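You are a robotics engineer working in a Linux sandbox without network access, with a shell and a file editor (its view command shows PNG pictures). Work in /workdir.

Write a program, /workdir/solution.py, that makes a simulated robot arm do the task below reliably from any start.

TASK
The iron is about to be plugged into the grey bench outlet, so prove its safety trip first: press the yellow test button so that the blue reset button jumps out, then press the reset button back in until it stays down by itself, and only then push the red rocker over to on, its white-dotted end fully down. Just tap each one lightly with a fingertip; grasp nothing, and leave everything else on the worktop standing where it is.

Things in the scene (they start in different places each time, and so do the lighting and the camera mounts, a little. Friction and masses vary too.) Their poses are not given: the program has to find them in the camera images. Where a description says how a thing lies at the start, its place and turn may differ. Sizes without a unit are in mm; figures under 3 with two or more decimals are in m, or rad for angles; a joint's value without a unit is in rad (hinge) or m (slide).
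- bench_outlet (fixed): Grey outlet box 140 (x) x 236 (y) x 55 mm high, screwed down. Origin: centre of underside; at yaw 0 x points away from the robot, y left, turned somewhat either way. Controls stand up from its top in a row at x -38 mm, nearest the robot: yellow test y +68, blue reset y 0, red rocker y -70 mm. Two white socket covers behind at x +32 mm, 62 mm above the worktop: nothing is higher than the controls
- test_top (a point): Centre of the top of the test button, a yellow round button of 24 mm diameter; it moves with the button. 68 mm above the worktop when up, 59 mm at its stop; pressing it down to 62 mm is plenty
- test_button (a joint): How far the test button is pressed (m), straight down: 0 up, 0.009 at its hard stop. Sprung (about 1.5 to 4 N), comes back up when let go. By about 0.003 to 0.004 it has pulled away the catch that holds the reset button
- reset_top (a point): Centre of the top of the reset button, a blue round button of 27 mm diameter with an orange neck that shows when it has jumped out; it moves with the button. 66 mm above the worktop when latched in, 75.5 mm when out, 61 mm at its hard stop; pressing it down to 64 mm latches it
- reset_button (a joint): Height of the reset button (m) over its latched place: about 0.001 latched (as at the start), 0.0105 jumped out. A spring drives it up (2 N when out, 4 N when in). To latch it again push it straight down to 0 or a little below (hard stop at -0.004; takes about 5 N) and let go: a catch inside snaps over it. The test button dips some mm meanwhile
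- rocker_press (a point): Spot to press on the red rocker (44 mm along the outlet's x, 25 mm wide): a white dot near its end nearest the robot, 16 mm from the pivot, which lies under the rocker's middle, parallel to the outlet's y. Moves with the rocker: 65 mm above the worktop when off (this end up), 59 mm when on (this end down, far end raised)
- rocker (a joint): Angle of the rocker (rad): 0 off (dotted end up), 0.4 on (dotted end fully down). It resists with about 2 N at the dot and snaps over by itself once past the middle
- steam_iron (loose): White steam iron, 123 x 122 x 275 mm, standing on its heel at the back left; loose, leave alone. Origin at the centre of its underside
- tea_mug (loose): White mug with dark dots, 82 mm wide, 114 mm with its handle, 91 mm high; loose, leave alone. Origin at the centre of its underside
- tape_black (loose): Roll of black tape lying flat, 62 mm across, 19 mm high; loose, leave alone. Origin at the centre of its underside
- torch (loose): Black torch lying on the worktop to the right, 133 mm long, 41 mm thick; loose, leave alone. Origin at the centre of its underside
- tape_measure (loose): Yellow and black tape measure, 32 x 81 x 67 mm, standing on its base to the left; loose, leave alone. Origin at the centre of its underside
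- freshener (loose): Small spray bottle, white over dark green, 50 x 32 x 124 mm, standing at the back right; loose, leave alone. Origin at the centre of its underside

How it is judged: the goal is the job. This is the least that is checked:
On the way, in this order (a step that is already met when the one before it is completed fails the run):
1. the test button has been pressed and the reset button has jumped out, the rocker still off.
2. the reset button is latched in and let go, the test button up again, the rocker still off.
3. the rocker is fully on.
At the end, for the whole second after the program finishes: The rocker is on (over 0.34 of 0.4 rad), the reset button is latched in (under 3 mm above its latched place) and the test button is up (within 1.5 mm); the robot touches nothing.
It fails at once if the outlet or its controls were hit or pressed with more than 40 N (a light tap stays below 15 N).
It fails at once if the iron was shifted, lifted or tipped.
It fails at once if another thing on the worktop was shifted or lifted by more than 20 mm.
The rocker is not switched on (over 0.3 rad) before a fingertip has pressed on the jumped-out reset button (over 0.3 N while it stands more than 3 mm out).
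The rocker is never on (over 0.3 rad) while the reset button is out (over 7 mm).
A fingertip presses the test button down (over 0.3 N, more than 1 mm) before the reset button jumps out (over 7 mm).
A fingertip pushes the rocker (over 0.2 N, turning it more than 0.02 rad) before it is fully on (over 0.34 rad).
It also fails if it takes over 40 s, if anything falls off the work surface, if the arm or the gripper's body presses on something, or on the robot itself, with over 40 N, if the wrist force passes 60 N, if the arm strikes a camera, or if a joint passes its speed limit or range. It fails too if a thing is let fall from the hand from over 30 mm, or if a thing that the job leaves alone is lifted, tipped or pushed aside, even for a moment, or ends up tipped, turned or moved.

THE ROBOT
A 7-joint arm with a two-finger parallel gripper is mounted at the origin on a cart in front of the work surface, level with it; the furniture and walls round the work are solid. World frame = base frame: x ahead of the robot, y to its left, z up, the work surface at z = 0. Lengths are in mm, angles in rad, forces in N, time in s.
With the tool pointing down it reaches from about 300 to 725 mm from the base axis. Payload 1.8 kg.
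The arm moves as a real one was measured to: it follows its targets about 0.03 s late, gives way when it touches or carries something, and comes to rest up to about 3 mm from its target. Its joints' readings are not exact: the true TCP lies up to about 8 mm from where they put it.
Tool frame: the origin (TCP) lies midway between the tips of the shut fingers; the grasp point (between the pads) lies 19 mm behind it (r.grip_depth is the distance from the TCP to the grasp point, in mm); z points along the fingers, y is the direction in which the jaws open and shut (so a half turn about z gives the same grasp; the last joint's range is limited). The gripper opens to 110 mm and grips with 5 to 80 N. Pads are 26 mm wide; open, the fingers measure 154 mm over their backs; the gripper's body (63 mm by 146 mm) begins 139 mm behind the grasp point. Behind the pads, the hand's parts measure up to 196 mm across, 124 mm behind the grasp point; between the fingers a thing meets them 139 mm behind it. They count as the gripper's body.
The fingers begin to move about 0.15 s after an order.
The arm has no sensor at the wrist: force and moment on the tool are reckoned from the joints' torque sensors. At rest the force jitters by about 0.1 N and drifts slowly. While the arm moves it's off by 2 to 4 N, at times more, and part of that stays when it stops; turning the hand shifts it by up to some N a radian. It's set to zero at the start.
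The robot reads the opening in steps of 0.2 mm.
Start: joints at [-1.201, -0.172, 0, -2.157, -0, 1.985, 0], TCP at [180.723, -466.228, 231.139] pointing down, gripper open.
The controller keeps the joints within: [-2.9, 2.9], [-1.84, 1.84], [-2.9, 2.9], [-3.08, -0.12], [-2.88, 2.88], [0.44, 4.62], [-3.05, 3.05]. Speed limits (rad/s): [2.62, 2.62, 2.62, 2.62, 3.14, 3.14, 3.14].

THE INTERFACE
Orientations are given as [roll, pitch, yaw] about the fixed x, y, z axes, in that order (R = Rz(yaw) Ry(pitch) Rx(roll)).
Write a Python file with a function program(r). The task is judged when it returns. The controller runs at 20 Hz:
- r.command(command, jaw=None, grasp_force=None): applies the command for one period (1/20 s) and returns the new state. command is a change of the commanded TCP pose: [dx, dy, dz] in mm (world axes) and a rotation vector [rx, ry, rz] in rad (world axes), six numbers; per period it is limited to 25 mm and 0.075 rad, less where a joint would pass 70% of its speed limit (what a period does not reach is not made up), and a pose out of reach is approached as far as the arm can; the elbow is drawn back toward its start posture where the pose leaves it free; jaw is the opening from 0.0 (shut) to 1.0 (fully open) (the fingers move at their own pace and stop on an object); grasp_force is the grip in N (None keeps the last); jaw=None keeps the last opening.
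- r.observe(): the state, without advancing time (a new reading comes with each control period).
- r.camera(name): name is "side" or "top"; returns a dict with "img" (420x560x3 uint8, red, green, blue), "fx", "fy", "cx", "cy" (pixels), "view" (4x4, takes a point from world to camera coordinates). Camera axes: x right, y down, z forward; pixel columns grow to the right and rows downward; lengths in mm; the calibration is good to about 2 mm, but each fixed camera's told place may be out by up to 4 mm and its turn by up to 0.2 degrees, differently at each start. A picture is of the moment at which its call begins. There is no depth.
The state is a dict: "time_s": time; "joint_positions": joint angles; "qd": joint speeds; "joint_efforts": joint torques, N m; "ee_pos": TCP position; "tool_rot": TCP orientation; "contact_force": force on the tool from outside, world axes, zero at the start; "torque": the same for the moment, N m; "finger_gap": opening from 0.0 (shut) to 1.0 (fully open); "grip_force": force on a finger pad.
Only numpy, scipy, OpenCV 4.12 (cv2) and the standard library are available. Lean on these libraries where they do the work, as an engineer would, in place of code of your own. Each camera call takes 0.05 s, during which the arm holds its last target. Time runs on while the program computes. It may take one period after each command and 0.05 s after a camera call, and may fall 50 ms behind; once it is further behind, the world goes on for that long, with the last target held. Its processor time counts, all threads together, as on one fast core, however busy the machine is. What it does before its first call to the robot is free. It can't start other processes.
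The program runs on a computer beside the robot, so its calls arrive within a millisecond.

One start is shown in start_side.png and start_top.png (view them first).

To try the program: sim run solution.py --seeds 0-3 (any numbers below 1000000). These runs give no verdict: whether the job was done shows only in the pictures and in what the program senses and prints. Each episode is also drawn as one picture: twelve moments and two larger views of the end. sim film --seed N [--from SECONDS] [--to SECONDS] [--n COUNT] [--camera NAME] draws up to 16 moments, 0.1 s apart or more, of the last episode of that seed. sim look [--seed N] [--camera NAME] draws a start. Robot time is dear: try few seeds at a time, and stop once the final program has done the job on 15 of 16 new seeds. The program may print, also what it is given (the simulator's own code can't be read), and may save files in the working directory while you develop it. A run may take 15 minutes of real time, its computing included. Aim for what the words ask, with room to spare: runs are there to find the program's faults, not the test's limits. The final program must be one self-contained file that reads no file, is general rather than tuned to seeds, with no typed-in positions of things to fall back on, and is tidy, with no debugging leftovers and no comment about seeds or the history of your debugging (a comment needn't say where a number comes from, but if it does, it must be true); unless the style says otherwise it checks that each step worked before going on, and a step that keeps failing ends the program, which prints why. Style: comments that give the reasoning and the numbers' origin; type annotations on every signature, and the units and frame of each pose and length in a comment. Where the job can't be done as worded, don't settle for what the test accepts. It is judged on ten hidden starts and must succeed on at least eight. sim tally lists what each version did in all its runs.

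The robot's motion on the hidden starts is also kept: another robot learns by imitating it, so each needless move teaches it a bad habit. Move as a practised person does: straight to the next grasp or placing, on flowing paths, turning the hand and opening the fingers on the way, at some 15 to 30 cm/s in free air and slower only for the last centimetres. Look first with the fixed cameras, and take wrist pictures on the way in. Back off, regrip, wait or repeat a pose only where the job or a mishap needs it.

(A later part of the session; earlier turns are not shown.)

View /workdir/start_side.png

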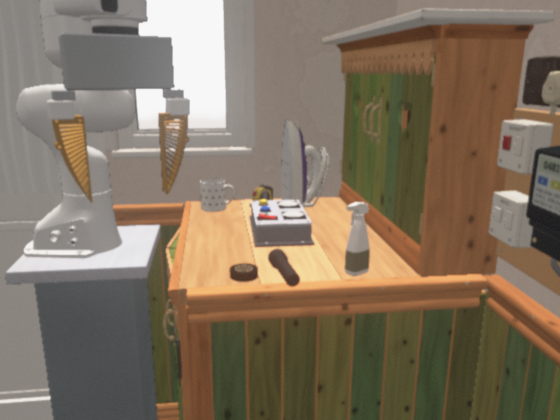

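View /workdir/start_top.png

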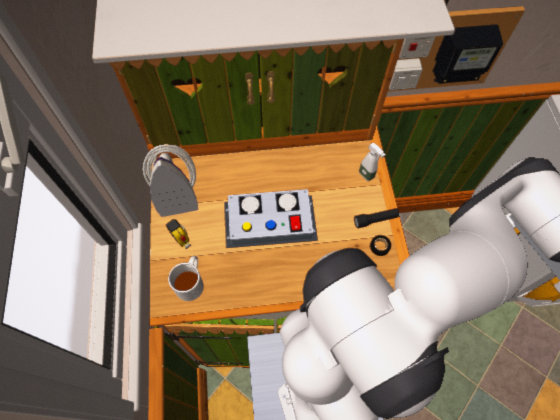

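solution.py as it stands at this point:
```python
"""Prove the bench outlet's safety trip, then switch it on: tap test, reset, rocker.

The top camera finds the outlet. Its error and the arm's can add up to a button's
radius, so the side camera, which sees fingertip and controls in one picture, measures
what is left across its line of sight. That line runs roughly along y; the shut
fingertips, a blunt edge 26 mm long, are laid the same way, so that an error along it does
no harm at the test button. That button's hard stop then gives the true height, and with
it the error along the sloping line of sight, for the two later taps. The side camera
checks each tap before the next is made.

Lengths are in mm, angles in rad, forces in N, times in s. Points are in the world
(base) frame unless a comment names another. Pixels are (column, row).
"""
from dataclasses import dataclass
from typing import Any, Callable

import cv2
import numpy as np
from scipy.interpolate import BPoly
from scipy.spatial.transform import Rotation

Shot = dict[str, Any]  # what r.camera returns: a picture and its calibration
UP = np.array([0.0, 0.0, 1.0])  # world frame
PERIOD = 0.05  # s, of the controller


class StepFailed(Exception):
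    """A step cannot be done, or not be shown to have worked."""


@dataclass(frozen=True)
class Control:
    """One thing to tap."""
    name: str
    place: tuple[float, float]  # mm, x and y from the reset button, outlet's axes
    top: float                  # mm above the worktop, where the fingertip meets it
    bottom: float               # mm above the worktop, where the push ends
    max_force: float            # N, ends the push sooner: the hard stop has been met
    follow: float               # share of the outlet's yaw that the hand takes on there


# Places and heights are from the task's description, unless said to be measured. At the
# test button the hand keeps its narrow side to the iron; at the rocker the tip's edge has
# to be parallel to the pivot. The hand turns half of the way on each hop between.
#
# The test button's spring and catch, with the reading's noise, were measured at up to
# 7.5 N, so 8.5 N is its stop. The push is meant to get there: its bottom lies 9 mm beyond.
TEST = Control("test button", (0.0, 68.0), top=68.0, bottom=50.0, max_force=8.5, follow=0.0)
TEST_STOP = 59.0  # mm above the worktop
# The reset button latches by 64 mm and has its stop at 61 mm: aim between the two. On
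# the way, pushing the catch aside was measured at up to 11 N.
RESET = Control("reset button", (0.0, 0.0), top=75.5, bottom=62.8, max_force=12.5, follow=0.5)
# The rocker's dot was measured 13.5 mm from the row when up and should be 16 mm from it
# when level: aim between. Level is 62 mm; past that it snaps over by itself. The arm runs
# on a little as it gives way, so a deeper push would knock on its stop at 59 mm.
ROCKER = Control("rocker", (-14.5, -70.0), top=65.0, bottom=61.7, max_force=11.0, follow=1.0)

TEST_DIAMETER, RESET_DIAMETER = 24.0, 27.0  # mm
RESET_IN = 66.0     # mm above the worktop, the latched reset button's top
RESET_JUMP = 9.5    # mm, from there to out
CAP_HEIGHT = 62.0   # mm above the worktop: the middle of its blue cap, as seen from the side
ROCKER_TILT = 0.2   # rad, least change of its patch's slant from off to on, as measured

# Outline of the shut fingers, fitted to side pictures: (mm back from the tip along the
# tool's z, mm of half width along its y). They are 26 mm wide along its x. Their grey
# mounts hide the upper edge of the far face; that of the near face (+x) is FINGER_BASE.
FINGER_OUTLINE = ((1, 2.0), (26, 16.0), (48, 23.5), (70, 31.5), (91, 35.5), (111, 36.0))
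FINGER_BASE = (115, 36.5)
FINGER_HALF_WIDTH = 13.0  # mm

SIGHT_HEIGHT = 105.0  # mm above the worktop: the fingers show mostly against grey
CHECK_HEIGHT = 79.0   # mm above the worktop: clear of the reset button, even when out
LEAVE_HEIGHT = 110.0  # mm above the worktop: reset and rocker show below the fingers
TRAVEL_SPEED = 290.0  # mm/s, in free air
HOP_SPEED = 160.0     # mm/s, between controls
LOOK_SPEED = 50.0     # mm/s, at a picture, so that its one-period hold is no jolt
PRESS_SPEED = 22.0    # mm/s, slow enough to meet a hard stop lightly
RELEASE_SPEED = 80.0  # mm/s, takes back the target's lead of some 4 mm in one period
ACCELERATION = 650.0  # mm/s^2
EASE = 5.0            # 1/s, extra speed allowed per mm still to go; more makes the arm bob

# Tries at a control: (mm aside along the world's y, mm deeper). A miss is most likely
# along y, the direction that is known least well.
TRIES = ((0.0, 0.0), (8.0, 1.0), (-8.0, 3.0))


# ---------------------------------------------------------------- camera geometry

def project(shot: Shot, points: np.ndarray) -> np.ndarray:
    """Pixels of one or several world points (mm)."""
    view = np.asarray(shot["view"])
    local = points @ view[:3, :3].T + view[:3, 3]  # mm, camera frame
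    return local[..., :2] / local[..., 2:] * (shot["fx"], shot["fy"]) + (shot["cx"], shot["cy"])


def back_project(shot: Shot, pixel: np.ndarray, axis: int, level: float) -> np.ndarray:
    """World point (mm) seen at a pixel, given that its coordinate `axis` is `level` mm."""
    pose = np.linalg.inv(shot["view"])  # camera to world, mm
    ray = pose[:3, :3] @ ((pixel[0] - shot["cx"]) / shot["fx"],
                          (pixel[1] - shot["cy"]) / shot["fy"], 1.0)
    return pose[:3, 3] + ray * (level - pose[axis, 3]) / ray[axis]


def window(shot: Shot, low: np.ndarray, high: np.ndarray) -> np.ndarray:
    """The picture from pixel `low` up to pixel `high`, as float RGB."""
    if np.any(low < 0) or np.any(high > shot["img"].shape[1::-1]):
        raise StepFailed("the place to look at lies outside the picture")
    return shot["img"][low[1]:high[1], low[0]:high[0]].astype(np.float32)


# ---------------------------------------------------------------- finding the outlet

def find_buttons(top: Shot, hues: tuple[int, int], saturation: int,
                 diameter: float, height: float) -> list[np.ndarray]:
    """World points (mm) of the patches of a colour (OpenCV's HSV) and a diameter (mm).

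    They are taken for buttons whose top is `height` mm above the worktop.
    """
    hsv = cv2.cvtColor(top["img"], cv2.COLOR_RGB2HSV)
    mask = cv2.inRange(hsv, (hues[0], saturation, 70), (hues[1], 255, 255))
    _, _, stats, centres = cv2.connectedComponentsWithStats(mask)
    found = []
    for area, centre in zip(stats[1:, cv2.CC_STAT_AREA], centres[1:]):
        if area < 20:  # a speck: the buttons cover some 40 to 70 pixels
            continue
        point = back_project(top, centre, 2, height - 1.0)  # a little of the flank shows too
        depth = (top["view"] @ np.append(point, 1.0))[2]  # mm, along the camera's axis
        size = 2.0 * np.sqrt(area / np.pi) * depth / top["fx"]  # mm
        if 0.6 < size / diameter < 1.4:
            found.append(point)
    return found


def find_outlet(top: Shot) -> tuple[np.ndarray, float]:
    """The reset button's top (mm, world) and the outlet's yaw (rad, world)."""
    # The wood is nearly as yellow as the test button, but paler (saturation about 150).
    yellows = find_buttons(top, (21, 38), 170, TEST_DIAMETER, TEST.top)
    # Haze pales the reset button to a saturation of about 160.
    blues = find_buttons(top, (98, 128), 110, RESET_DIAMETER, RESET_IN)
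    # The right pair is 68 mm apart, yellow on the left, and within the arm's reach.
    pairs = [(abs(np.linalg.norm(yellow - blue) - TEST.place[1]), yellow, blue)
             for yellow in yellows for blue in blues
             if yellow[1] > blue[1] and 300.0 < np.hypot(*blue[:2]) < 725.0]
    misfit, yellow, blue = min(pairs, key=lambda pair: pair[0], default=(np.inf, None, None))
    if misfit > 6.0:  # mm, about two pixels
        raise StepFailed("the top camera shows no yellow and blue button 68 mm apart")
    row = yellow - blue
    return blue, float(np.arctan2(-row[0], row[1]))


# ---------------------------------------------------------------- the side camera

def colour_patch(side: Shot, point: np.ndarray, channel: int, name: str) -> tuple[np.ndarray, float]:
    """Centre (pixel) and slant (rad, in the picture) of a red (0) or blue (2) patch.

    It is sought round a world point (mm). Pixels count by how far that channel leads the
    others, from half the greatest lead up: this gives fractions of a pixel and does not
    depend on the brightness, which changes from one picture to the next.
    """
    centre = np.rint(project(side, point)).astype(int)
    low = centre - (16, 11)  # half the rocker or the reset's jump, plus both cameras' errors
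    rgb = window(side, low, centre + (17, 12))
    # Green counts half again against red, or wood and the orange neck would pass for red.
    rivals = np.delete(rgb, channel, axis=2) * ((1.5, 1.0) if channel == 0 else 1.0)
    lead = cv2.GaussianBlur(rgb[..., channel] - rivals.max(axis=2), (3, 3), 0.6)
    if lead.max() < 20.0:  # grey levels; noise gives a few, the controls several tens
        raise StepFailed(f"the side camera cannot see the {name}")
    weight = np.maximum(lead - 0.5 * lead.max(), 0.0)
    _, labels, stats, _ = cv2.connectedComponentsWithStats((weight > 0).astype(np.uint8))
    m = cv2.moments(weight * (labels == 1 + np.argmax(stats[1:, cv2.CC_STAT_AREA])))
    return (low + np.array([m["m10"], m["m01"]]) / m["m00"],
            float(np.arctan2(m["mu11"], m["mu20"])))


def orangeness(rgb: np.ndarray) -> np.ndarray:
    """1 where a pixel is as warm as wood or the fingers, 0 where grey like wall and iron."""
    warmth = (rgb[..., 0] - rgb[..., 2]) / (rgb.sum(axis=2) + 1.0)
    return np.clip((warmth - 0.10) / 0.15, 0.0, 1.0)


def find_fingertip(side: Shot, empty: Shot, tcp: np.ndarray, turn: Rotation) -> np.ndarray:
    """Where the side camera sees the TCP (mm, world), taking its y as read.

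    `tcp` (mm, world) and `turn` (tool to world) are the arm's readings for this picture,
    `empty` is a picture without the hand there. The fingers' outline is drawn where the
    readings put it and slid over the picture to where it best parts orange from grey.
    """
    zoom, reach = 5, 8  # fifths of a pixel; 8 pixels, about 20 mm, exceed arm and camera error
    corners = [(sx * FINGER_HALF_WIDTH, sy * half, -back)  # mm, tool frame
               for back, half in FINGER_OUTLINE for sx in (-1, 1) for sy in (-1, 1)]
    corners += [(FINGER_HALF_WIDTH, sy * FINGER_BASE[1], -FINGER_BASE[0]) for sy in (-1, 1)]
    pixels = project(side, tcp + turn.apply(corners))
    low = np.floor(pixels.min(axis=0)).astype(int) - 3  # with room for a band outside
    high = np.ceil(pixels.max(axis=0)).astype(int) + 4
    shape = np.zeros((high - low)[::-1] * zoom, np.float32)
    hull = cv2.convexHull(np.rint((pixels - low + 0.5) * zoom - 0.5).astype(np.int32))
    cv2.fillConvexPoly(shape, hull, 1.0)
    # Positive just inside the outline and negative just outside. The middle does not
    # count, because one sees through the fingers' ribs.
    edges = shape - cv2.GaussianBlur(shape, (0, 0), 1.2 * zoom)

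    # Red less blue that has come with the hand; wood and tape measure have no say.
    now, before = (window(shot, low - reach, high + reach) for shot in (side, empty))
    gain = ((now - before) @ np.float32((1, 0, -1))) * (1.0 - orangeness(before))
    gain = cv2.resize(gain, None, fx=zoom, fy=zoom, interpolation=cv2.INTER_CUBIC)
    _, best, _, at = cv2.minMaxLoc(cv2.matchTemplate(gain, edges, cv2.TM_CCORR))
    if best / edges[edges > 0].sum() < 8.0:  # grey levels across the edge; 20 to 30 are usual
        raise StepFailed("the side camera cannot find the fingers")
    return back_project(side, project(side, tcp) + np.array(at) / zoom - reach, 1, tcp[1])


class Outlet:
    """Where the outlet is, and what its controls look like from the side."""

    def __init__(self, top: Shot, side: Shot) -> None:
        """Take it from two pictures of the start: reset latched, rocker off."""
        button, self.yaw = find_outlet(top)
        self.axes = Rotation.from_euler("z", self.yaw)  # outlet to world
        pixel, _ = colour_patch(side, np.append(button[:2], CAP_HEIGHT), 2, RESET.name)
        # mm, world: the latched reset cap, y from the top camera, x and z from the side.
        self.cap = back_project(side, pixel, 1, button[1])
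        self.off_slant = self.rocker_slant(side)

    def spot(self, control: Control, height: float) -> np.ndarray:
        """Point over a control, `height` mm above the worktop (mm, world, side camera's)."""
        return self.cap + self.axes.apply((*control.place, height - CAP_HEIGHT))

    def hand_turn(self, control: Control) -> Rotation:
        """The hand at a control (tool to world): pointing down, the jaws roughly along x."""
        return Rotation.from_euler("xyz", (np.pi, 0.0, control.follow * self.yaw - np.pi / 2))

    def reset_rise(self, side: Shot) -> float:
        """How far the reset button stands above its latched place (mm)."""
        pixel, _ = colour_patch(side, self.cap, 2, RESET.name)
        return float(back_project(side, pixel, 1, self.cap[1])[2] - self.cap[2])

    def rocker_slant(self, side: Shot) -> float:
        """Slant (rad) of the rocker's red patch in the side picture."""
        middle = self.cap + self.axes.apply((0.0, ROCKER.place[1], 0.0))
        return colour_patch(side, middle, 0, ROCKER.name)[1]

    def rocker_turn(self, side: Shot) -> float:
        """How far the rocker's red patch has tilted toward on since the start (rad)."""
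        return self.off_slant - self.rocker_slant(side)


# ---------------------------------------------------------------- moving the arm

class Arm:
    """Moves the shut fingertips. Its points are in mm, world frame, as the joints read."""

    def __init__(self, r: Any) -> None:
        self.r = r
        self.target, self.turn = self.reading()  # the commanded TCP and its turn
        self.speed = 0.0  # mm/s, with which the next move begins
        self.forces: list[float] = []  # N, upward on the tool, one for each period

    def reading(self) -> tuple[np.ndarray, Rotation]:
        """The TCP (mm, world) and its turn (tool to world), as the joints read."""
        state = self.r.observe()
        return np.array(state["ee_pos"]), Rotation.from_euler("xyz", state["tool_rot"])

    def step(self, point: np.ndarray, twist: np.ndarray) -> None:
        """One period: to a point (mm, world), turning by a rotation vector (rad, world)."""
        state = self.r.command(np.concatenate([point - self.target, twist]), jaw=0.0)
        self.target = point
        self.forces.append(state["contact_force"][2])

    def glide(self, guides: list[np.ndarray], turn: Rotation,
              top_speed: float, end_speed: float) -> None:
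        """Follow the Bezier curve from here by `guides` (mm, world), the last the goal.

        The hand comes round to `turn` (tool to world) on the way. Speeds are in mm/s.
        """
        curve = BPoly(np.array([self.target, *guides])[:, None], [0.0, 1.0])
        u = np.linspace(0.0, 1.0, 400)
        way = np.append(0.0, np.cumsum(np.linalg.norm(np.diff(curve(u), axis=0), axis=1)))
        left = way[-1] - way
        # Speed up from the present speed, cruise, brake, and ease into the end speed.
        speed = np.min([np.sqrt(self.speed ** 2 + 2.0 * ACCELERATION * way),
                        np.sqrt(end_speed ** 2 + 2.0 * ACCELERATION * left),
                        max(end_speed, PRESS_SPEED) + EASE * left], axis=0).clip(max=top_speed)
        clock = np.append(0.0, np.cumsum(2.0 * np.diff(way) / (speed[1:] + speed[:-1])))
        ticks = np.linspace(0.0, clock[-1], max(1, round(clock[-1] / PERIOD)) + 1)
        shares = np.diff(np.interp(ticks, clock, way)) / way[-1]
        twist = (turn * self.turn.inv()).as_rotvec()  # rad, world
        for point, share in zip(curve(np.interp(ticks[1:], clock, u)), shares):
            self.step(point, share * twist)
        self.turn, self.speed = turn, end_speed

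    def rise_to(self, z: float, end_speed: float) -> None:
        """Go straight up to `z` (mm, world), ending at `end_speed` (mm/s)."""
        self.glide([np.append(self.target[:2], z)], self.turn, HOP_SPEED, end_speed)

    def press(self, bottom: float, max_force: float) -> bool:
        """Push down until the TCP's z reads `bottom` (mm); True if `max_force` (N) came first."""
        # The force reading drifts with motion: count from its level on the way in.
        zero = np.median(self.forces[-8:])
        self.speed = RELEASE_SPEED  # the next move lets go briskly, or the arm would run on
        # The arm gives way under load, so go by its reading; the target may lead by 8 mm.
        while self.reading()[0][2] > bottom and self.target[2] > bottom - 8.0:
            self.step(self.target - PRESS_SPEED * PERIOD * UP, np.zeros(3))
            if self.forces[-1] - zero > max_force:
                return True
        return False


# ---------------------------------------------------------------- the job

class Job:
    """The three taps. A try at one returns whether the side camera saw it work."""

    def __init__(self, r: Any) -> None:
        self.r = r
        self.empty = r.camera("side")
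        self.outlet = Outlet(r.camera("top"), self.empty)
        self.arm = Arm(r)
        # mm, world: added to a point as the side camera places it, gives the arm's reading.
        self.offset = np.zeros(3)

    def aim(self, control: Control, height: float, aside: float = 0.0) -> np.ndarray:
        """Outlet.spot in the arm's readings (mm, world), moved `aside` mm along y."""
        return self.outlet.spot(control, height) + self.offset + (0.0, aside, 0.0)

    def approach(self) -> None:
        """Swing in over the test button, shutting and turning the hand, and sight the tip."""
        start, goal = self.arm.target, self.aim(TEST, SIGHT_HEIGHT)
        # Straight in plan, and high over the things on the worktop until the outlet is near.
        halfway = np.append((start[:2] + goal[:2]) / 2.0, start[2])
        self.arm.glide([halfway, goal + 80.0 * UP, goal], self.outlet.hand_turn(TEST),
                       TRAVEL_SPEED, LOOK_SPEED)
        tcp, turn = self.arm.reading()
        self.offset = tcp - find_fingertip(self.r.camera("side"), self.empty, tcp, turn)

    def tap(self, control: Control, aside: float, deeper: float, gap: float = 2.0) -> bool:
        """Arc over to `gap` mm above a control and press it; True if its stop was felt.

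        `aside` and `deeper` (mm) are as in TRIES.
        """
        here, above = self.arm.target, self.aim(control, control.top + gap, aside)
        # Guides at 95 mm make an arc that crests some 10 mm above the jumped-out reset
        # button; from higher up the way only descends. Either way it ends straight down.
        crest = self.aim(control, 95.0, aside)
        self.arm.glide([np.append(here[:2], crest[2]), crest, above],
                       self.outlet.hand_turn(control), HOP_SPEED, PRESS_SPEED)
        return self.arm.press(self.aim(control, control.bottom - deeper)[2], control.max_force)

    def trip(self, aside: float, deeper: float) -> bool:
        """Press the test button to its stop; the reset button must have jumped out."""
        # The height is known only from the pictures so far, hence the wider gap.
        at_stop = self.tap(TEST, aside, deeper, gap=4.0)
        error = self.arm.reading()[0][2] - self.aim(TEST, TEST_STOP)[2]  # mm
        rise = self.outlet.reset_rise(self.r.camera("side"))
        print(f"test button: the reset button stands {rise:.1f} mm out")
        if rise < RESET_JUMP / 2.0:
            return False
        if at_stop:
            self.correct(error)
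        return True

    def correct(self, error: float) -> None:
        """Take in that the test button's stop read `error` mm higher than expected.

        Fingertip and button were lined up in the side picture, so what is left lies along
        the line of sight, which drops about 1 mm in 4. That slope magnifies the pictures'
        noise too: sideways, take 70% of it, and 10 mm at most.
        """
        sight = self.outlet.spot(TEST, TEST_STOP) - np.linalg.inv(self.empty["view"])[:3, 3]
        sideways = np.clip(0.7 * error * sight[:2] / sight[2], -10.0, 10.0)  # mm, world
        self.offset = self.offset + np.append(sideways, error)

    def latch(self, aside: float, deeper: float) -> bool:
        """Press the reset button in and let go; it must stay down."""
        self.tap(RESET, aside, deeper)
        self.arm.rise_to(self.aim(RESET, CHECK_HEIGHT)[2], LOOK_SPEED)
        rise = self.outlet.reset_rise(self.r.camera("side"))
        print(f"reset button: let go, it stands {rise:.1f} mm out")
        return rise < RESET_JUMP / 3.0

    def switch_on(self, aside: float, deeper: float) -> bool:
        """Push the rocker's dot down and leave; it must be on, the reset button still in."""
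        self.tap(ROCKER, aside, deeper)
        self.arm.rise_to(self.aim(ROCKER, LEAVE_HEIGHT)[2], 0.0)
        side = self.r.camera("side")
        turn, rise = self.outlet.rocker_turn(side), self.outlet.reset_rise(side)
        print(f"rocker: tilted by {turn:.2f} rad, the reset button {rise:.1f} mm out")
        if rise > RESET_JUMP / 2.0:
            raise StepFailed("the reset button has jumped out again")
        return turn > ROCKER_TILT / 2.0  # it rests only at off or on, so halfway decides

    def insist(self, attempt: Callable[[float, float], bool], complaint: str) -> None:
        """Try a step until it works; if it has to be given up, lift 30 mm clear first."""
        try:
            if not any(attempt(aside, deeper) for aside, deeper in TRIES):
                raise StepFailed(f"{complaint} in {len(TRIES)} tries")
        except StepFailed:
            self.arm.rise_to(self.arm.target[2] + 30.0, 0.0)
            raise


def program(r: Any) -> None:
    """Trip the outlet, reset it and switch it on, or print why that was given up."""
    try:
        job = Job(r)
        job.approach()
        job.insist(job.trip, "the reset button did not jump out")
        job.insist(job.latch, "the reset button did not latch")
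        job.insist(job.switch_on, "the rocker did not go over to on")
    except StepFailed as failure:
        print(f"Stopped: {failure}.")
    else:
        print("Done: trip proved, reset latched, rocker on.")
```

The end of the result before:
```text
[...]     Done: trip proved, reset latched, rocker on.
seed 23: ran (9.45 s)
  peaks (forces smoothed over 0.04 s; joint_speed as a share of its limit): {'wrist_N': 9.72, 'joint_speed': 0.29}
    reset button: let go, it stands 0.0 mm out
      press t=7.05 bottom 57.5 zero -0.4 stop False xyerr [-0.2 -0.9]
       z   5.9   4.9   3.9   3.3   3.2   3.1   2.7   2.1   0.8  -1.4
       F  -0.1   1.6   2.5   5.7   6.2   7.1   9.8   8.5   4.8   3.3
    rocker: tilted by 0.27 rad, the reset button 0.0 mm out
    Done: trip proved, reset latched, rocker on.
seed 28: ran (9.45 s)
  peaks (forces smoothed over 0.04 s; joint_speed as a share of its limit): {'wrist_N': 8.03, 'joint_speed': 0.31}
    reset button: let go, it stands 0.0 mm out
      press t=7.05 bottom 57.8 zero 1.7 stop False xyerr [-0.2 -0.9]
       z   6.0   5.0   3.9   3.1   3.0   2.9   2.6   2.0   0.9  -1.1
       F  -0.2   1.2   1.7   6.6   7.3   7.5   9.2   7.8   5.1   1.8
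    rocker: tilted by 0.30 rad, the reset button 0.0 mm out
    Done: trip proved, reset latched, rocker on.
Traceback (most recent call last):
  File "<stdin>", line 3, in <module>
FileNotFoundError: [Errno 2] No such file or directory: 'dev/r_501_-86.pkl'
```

```bash
cd /workdir; sed -i 's/bottom=61.7, max_force=11.0/bottom=61.7, max_force=12.5/' solution.py; sed -n 1,92p solution.py; sim run solution.py --seeds 2000-2007 | grep -v drawn; sim run solution.py --seeds 2008-2015 | grep -v drawn; ls -t pics | head -16
```

```text
"""Prove the bench outlet's safety trip, then switch it on: tap test, reset, rocker.

The top camera finds the outlet. Its error and the arm's can add up to a button's
radius, so the side camera, which sees fingertip and controls in one picture, measures
what is left across its line of sight. That line runs roughly along y; the shut
fingertips, a blunt edge 26 mm long, are laid the same way, so that an error along it does
no harm at the test button. That button's hard stop then gives the true height, and with
it the error along the sloping line of sight, for the two later taps. The side camera
checks each tap before the next is made.

Lengths are in mm, angles in rad, forces in N, times in s. Points are in the world
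(base) frame unless a comment names another. Pixels are (column, row).
"""
from dataclasses import dataclass
from typing import Any, Callable

import cv2
import numpy as np
from scipy.interpolate import BPoly
from scipy.spatial.transform import Rotation

Shot = dict[str, Any]  # what r.camera returns: a picture and its calibration
UP = np.array([0.0, 0.0, 1.0])  # world frame
PERIOD = 0.05  # s, of the controller


class StepFailed(Exception):
    """A step cannot be done, or not be shown to have worked."""


@dataclass(frozen=True)
class Control:
    """One thing to tap."""
    name: str
    place: tuple[float, float]  # mm, x and y from the reset button, outlet's axes
    top: float                  # mm above the worktop, where the fingertip meets it
    bottom: float               # mm above the worktop, where the push ends
    max_force: float            # N, ends the push sooner: the hard stop has been met
    follow: float               # share of the outlet's yaw that the hand takes on there


# Places and heights are from the task's description, unless said to be measured. At the
# test button the hand keeps its narrow side to the iron; at the rocker the tip's edge has
# to be parallel to the pivot. The hand turns half of the way on each hop between.
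#
# The test button's spring and catch, with the reading's noise, were measured at up to
# 7.5 N, so 8.5 N is its stop. The push is meant to get there: its bottom lies 9 mm beyond.
TEST = Control("test button", (0.0, 68.0), top=68.0, bottom=50.0, max_force=8.5, follow=0.0)
TEST_STOP = 59.0  # mm above the worktop
# The reset button latches by 64 mm and has its stop at 61 mm: aim between the two. On
# the way, pushing the catch aside was measured at up to 11 N.
RESET = Control("reset button", (0.0, 0.0), top=75.5, bottom=62.8, max_force=12.5, follow=0.5)
# The rocker's dot was measured 13.5 mm from the row when up and should be 16 mm from it
# when level: aim between. Level is 62 mm; past that it snaps over by itself. The arm runs
# on a little as it gives way, so a deeper push would knock on its stop at 59 mm.
ROCKER = Control("rocker", (-14.5, -70.0), top=65.0, bottom=61.7, max_force=12.5, follow=1.0)

TEST_DIAMETER, RESET_DIAMETER = 24.0, 27.0  # mm
RESET_IN = 66.0     # mm above the worktop, the latched reset button's top
RESET_JUMP = 9.5    # mm, from there to out
CAP_HEIGHT = 62.0   # mm above the worktop: the middle of its blue cap, as seen from the side
ROCKER_TILT = 0.2   # rad, least change of its patch's slant from off to on, as measured

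# Outline of the shut fingers, fitted to side pictures: (mm back from the tip along the
# tool's z, mm of half width along its y). They are 26 mm wide along its x. Their grey
# mounts hide the upper edge of the far face; that of the near face (+x) is FINGER_BASE.
FINGER_OUTLINE = ((1, 2.0), (26, 16.0), (48, 23.5), (70, 31.5), (91, 35.5), (111, 36.0))
FINGER_BASE = (115, 36.5)
FINGER_HALF_WIDTH = 13.0  # mm

SIGHT_HEIGHT = 105.0  # mm above the worktop: the fingers show mostly against grey
CHECK_HEIGHT = 79.0   # mm above the worktop: clear of the reset button, even when out
LEAVE_HEIGHT = 110.0  # mm above the worktop: reset and rocker show below the fingers
TRAVEL_SPEED = 290.0  # mm/s, in free air
HOP_SPEED = 160.0     # mm/s, between controls
LOOK_SPEED = 50.0     # mm/s, at a picture, so that its one-period hold is no jolt
PRESS_SPEED = 22.0    # mm/s, slow enough to meet a hard stop lightly
RELEASE_SPEED = 80.0  # mm/s, takes back the target's lead of some 4 mm in one period
ACCELERATION = 650.0  # mm/s^2
EASE = 5.0            # 1/s, extra speed allowed per mm still to go; more makes the arm bob

# Tries at a control: (mm aside along the world's y, mm deeper). A miss is most likely
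# along y, the direction that is known least well.
TRIES = ((0.0, 0.0), (8.0, 1.0), (-8.0, 3.0))


# ---------------------------------------------------------------- camera geometry

def project(shot: Shot, points: np.ndarray) -> np.ndarray:
    """Pixels of one or several world points (mm)."""
    view = np.asarray(shot["view"])
    local = points @ view[:3, :3].T + view[:3, 3]  # mm, camera frame
seed 2000: ran (9.4 s, 0.05 s of it while the program computed)
  peaks (forces smoothed over 0.04 s; joint_speed as a share of its limit): {'wrist_N': 9.21, 'joint_speed': 0.31}
  printed:
    test button: the reset button stands 10.4 mm out
    reset button: let go, it stands -0.0 mm out
    rocker: tilted by 0.28 rad, the reset button -0.0 mm out
    Done: trip proved, reset latched, rocker on.
seed 2001: ran (9.05 s)
  peaks (forces smoothed over 0.04 s; joint_speed as a share of its limit): {'wrist_N': 8.28, 'joint_speed': 0.28}
  printed:
    test button: the reset button stands 10.3 mm out
    reset button: let go, it stands 0.0 mm out
    rocker: tilted by 0.27 rad, the reset button 0.1 mm out
    Done: trip proved, reset latched, rocker on.
seed 2002: ran (9.45 s)
  peaks (forces smoothed over 0.04 s; joint_speed as a share of its limit): {'wrist_N': 9.69, 'joint_speed': 0.31}
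  printed:
    test button: the reset button stands 10.3 mm out
    reset button: let go, it stands -0.0 mm out
    rocker: tilted by 0.19 rad, the reset button 0.0 mm out
    Done: trip proved, reset latched, rocker on.
seed 2003: ran (9.3 s)
  peaks (forces smoothed over 0.04 s; joint_speed as a share of its limit): {'wrist_N': 10.38, 'joint_speed': 0.3}
  printed:
    test button: the reset button stands 10.4 mm out
    reset button: let go, it stands 0.0 mm out
    rocker: tilted by 0.25 rad, the reset button 0.0 mm out
    Done: trip proved, reset latched, rocker on.
seed 2004: ran (9.05 s)
  peaks (forces smoothed over 0.04 s; joint_speed as a share of its limit): {'wrist_N': 8.81, 'joint_speed': 0.27}
  printed:
    test button: the reset button stands 10.6 mm out
    reset button: let go, it stands -0.0 mm out
    rocker: tilted by 0.30 rad, the reset button -0.1 mm out
    Done: trip proved, reset latched, rocker on.
seed 2005: ran (9.2 s)
  peaks (forces smoothed over 0.04 s; joint_speed as a share of its limit): {'wrist_N': 8.58, 'joint_speed': 0.27}
  printed:
    test button: the reset button stands 10.1 mm out
    reset button: let go, it stands 0.1 mm out
    rocker: tilted by 0.32 rad, the reset button 0.0 mm out
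    Done: trip proved, reset latched, rocker on.
seed 2006: ran (9.4 s)
  peaks (forces smoothed over 0.04 s; joint_speed as a share of its limit): {'wrist_N': 9.8, 'joint_speed': 0.3}
  printed:
    test button: the reset button stands 10.5 mm out
    reset button: let go, it stands 0.1 mm out
    rocker: tilted by 0.29 rad, the reset button 0.1 mm out
    Done: trip proved, reset latched, rocker on.
seed 2007: ran (9.4 s)
  peaks (forces smoothed over 0.04 s; joint_speed as a share of its limit): {'wrist_N': 8.37, 'joint_speed': 0.28}
  printed:
    test button: the reset button stands 10.2 mm out
    reset button: let go, it stands -0.1 mm out
    rocker: tilted by 0.29 rad, the reset button -0.0 mm out
    Done: trip proved, reset latched, rocker on.
8 run
seed 2008: ran (9.35 s)
  peaks (forces smoothed over 0.04 s; joint_speed as a share of its limit): {'wrist_N': 11.15, 'joint_speed': 0.29}
  printed:
    test button: the reset button stands 9.9 mm out
    reset button: let go, it stands -0.0 mm out
    rocker: tilted by 0.33 rad, the reset button -0.0 mm out
    Done: trip proved, reset latched, rocker on.
seed 2009: ran (9.45 s)
  peaks (forces smoothed over 0.04 s; joint_speed as a share of its limit): {'wrist_N': 8.11, 'joint_speed': 0.31}
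  printed:
    test button: the reset button stands 10.1 mm out
    reset button: let go, it stands -0.0 mm out
    rocker: tilted by 0.26 rad, the reset button -0.0 mm out
    Done: trip proved, reset latched, rocker on.
seed 2010: ran (9.5 s)
  peaks (forces smoothed over 0.04 s; joint_speed as a share of its limit): {'wrist_N': 9.12, 'joint_speed': 0.31}
  printed:
    test button: the reset button stands 9.9 mm out
    reset button: let go, it stands 0.1 mm out
    rocker: tilted by 0.28 rad, the reset button 0.1 mm out
    Done: trip proved, reset latched, rocker on.
seed 2011: ran (9.6 s)
  peaks (forces smoothed over 0.04 s; joint_speed as a share of its limit): {'wrist_N': 11.6, 'joint_speed': 0.32}
  printed:
    test button: the reset button stands 10.1 mm out
    reset button: let go, it stands -0.0 mm out
    rocker: tilted by 0.30 rad, the reset button -0.1 mm out
    Done: trip proved, reset latched, rocker on.
seed 2012: ran (9.5 s)
  peaks (forces smoothed over 0.04 s; joint_speed as a share of its limit): {'wrist_N': 11.06, 'joint_speed': 0.3}
  printed:
    test button: the reset button stands 10.0 mm out
    reset button: let go, it stands -0.0 mm out
    rocker: tilted by 0.24 rad, the reset button 0.0 mm out
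    Done: trip proved, reset latched, rocker on.
seed 2013: ran (9.3 s)
  peaks (forces smoothed over 0.04 s; joint_speed as a share of its limit): {'wrist_N': 11.2, 'joint_speed': 0.27}
  printed:
    test button: the reset button stands 10.5 mm out
    reset button: let go, it stands 0.0 mm out
    rocker: tilted by 0.34 rad, the reset button 0.1 mm out
    Done: trip proved, reset latched, rocker on.
seed 2014: ran (9.46 s, 0.11 s of it while the program computed)
  peaks (forces smoothed over 0.04 s; joint_speed as a share of its limit): {'wrist_N': 9.47, 'joint_speed': 0.29}
  printed:
    test button: the reset button stands 10.3 mm out
    reset button: let go, it stands 0.1 mm out
    rocker: tilted by 0.29 rad, the reset button 0.0 mm out
    Done: trip proved, reset latched, rocker on.
seed 2015: ran (9.25 s)
  peaks (forces smoothed over 0.04 s; joint_speed as a share of its limit): {'wrist_N': 8.68, 'joint_speed': 0.36}
  printed:
    test button: the reset button stands 9.9 mm out
    reset button: let go, it stands -0.0 mm out
    rocker: tilted by 0.16 rad, the reset button 0.0 mm out
    Done: trip proved, reset latched, rocker on.
8 run
film_70_2015.png
film_70_2014.png
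film_70_2013.png
film_70_2012.png
film_70_2011.png
film_70_2010.png
film_70_2009.png
film_70_2008.png
film_62_2007.png
film_62_2006.png
film_62_2005.png
film_62_2004.png
film_62_2003.png
film_62_2002.png
film_62_2001.png
film_62_2000.png
```

```bash
cd /workdir; python3 - <<'E'
import cv2,glob,numpy as np
T=[];D=[]
for s in range(2000,2016):
    im=cv2.imread(glob.glob(f'pics/film_*_{s}.png')[0]);b=im[675:,600:]
    t=cv2.resize(b[190:270,270:390],None,fx=4,fy=4,interpolation=cv2.INTER_CUBIC);cv2.putText(t,str(s),(2,18),0,.6,(0,255,255),2);T.append(t)
    a,e=im[:225,:300].astype(int),im[450:675,900:].astype(int)
    D.append(cv2.resize(np.clip(abs(a-e)*3,0,255).astype(np.uint8)[55:165,95:225],None,fx=3,fy=3))
g=lambda L:np.vstack([np.hstack(L[i:i+4]) for i in range(0,16,4)])
cv2.imwrite('dev/S.png',g(T));cv2.imwrite('dev/T.png',g(D))
E
```

View /workdir/dev/S.png

View /workdir/dev/T.png

View /workdir/pics/film_70_2015.png

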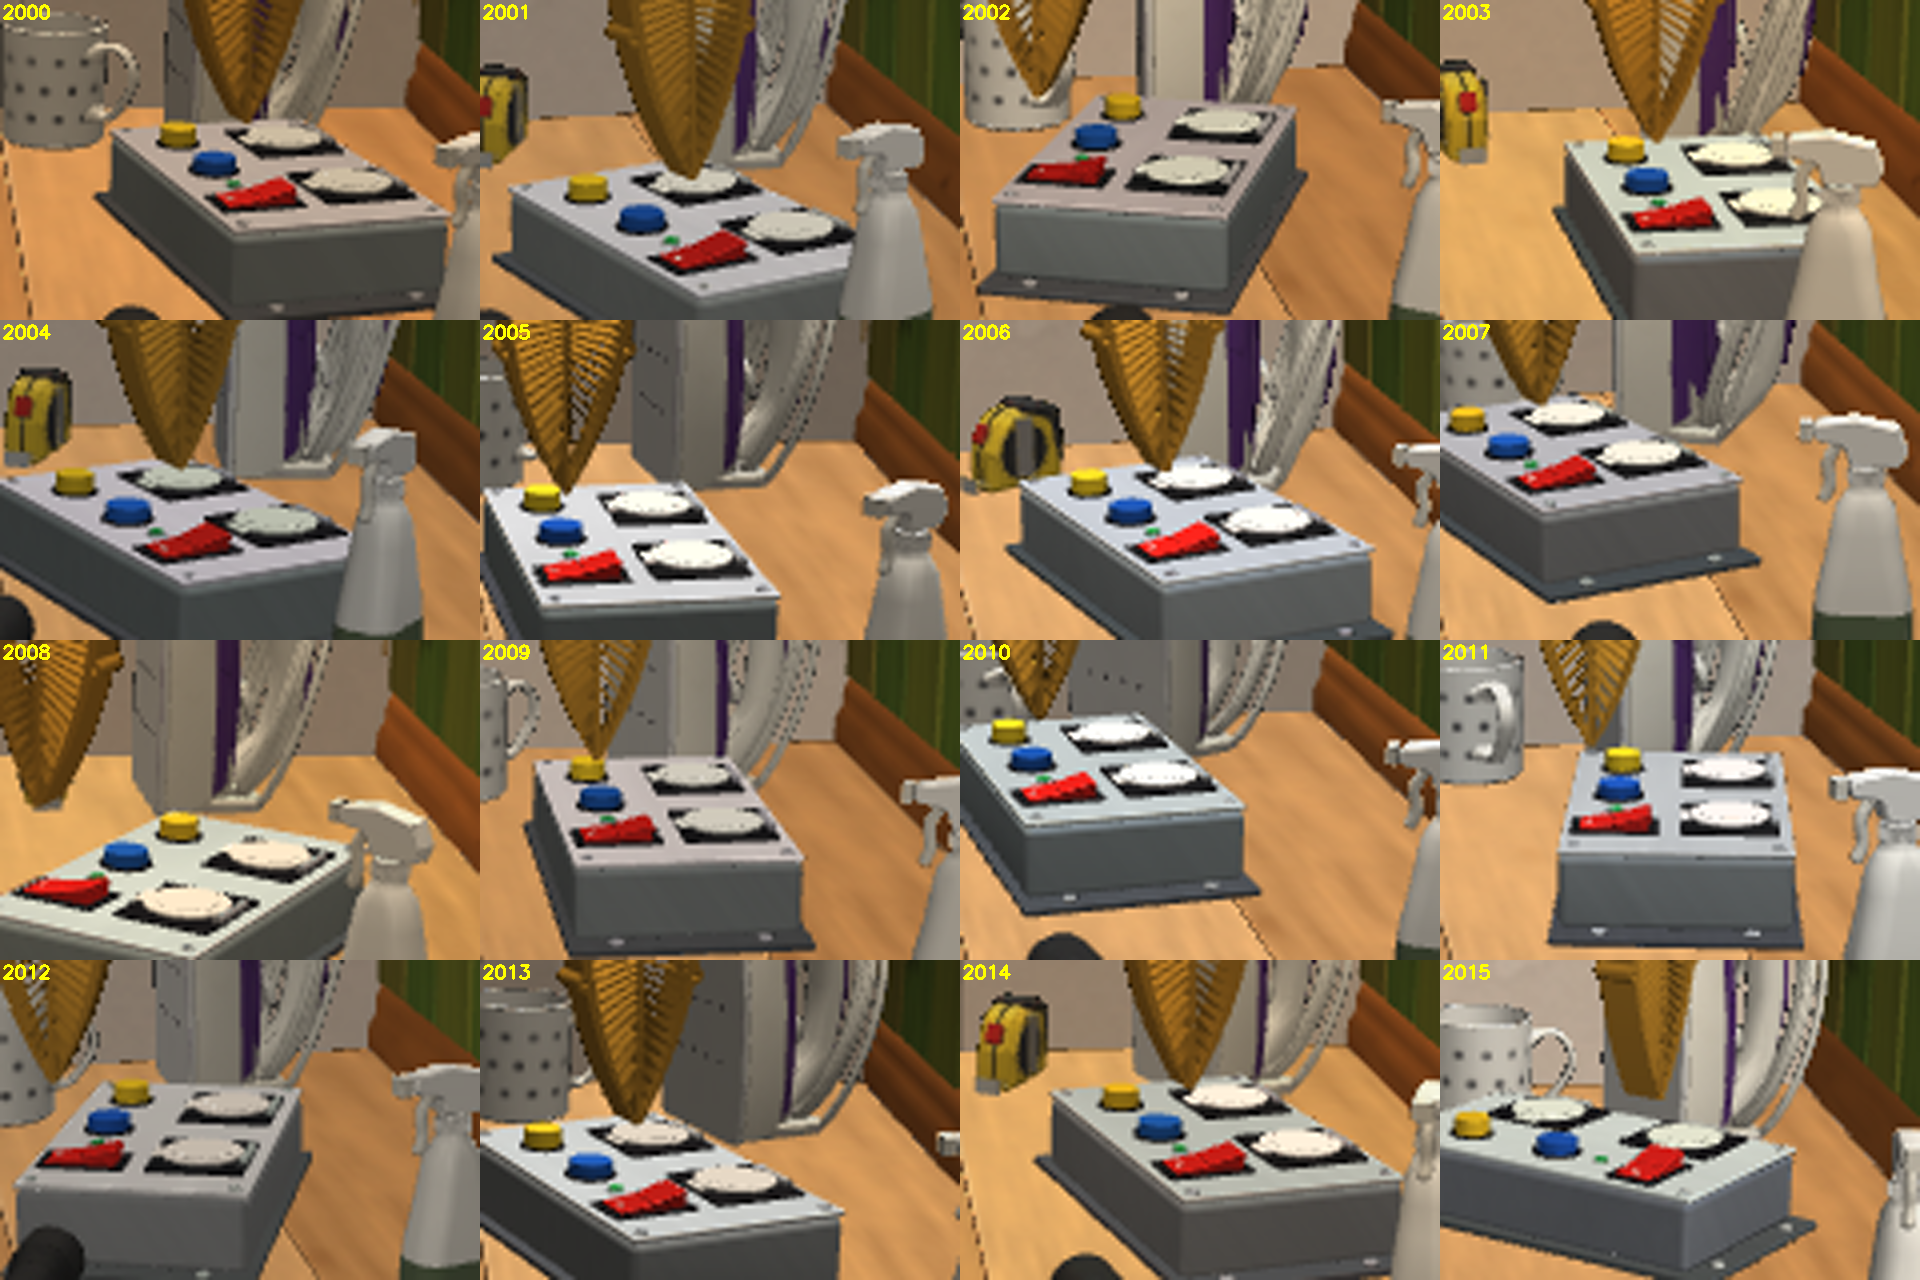

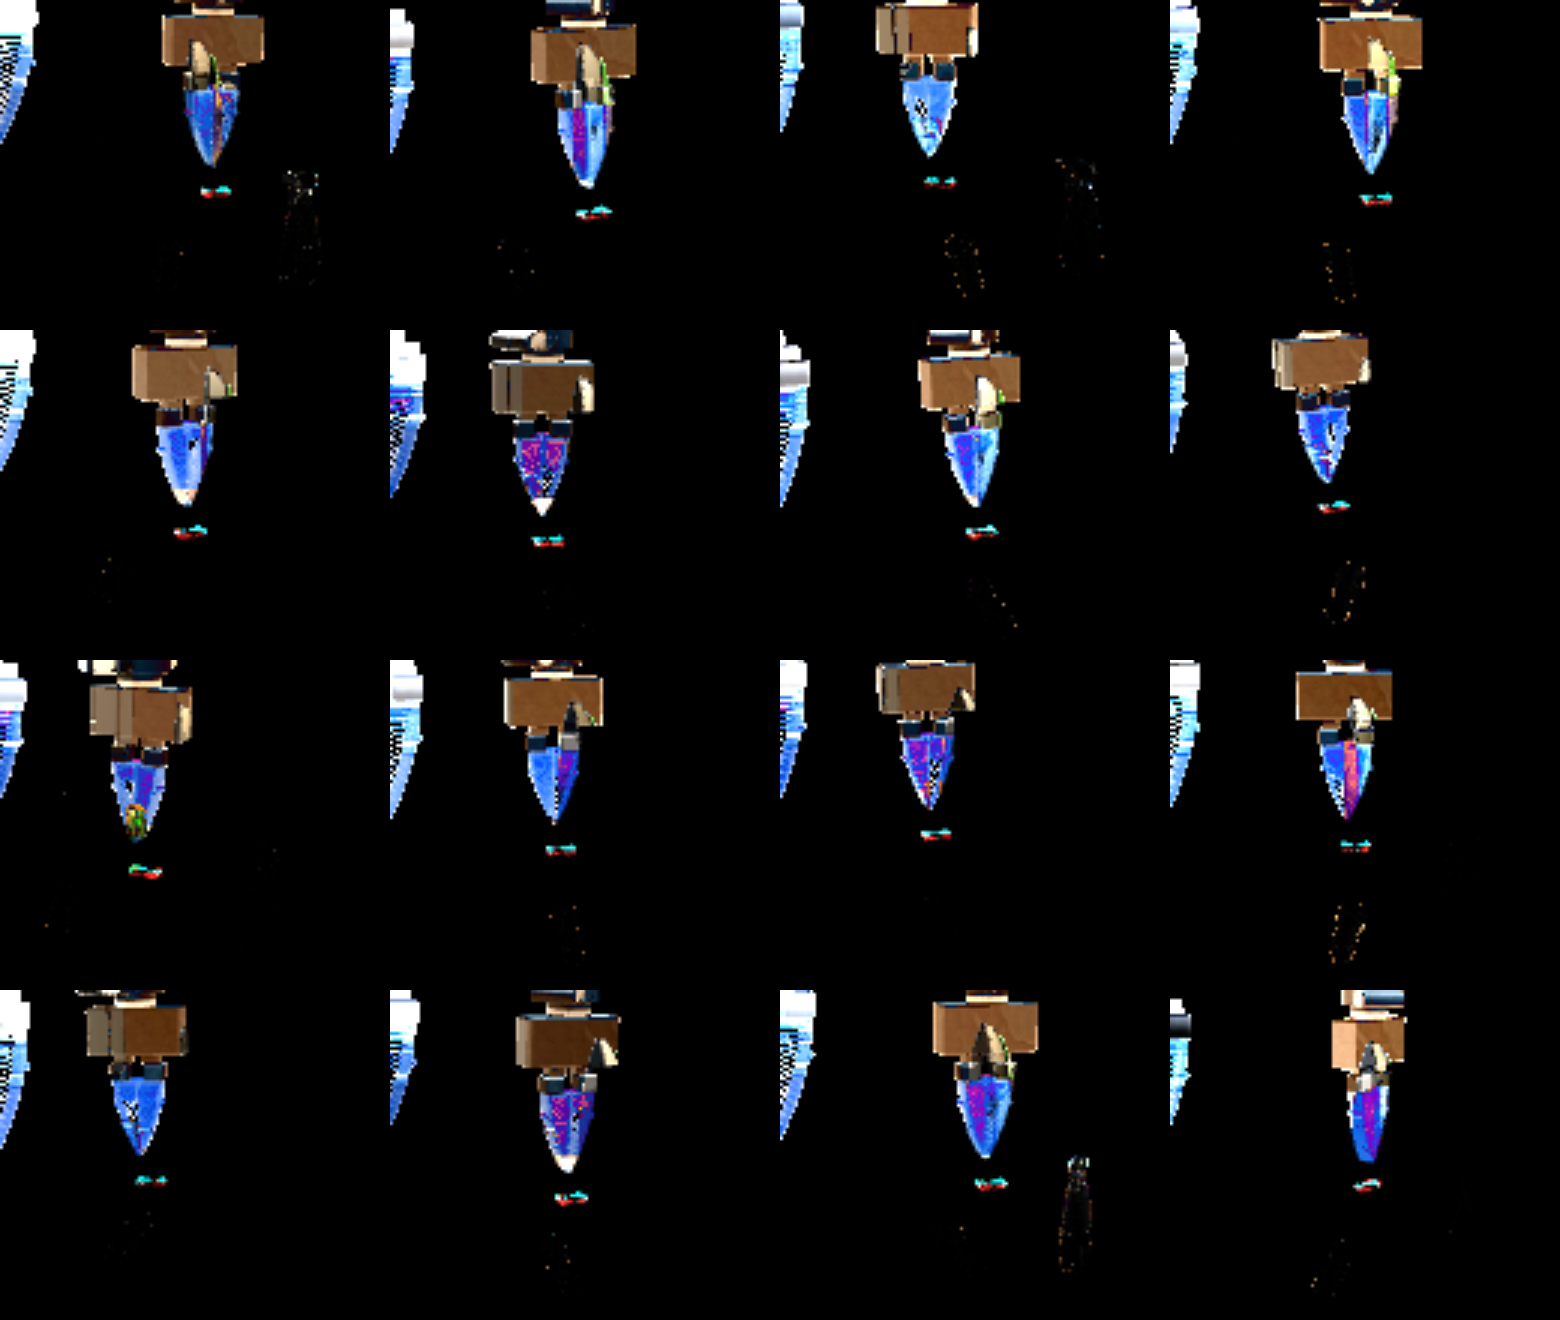

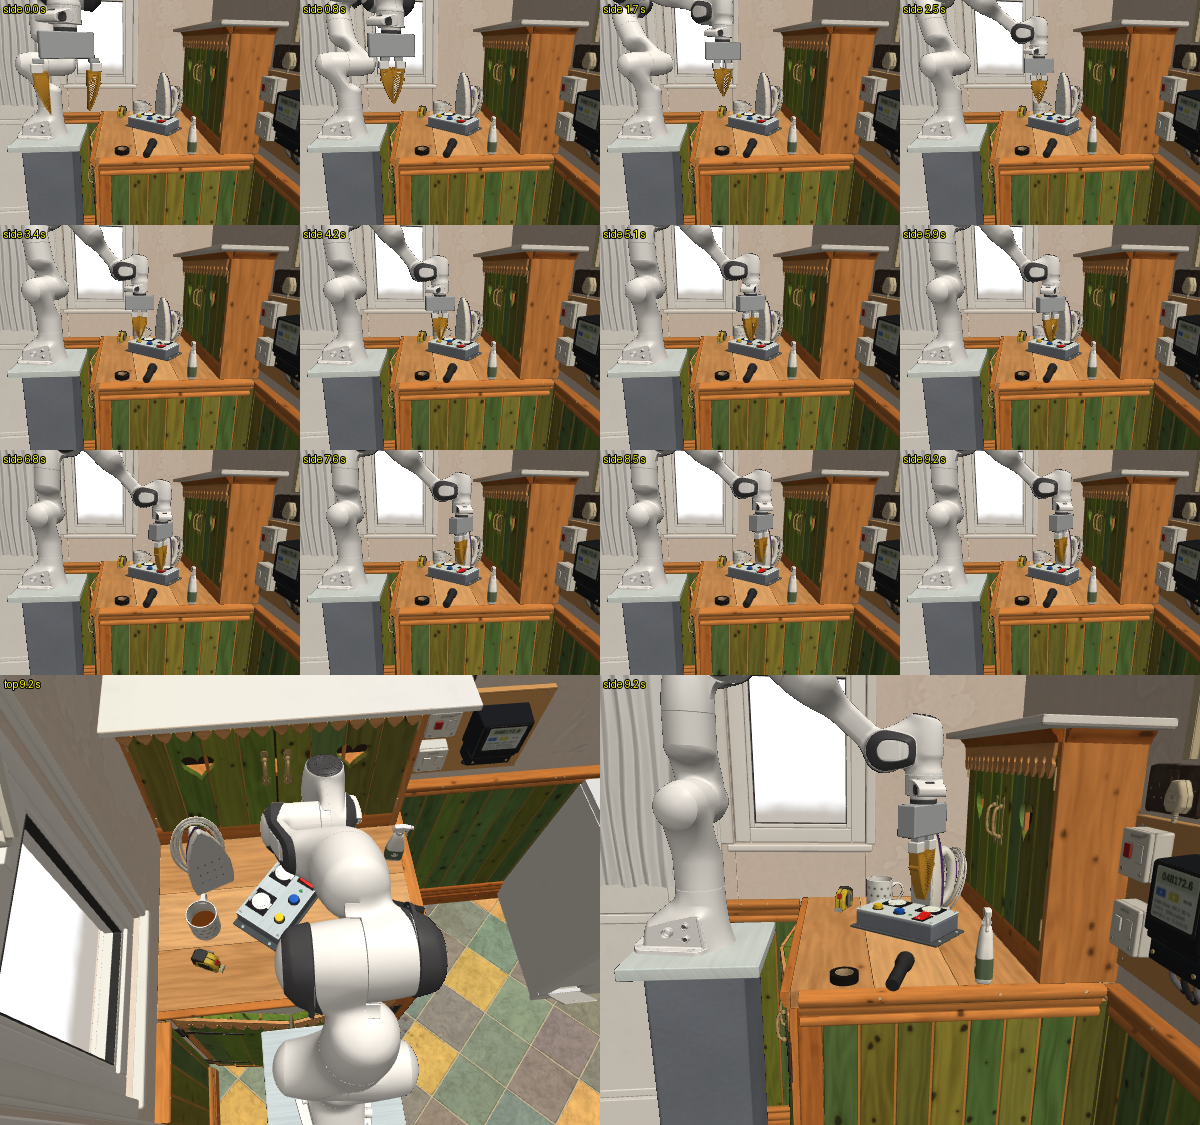

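```bash
cd /workdir; sed -i 's/^ROCKER_TILT = 0.2   #/ROCKER_TILT = 0.16  #/' solution.py; grep -n ROCKER_TILT solution.py; sim run solution.py --seeds 2016; sim tally | tail -25
```

```text
62:ROCKER_TILT = 0.16  # rad, least change of its patch's slant from off to on, as measured
389:        return turn > ROCKER_TILT / 2.0  # it rests only at off or on, so halfway decides
seed 2016: ran (9.65 s)
  peaks (forces smoothed over 0.04 s; joint_speed as a share of its limit): {'wrist_N': 11.1, 'joint_speed': 0.32}
  printed:
    test button: the reset button stands 9.6 mm out
    reset button: let go, it stands -0.0 mm out
    rocker: tilted by 0.29 rad, the reset button -0.0 mm out
    Done: trip proved, reset latched, rocker on.
seed 2016 drawn, picture: /workdir/pics/film_71_2016.png
1 run
versions 1-2: 7 runs
version 3, dev/tip.py: 1 runs, on seeds 1; peak wrist force 0 N, highest fall 0 mm, largest shift of a thing to be left alone 0 mm
version 4, dev/logged.py: 4 runs, on seeds 0-3; peak wrist force 10 N, highest fall 0 mm, largest shift of a thing to be left alone 0 mm
version 5, dev/logged.py: 4 runs, on seeds 4-7; peak wrist force 12 N, highest fall 0 mm, largest shift of a thing to be left alone 0 mm
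version 6, dev/fault.py: 1 runs, on seeds 8; peak wrist force 14 N, highest fall 0 mm, largest shift of a thing to be left alone 1 mm
version 7, dev/logged.py: 5 runs, on seeds 21,23,28,41-42; peak wrist force 13 N, highest fall 0 mm, largest shift of a thing to be left alone 1 mm
version 8, solution.py: 16 runs, on seeds 1000-1015; peak wrist force 13 N, highest fall 0 mm, largest shift of a thing to be left alone 1 mm
version 9, dev/logged.py: 3 runs, on seeds 1001,1004,1010; peak wrist force 10 N, highest fall 0 mm, largest shift of a thing to be left alone 0 mm
version 10, dev/logged.py: 6 runs, on seeds 23,28,1001,1004,1007,1010; peak wrist force 12 N, highest fall 0 mm, largest shift of a thing to be left alone 1 mm
version 11, dev/logged.py: 4 runs, on seeds 23,28,1001,1004; peak wrist force 14 N, highest fall 0 mm, largest shift of a thing to be left alone 1 mm
version 12, dev/logged.py: 3 runs, on seeds 23,28,1001; peak wrist force 10 N, highest fall 0 mm, largest shift of a thing to be left alone 1 mm
version 13, solution.py: 16 runs, on seeds 2000-2015; peak wrist force 12 N, highest fall 0 mm, largest shift of a thing to be left alone 1 mm
version 14, solution.py as it stands: 1 runs, on seeds 2016; peak wrist force 11 N, highest fall 0 mm, largest shift of a thing to be left alone 0 mm
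```

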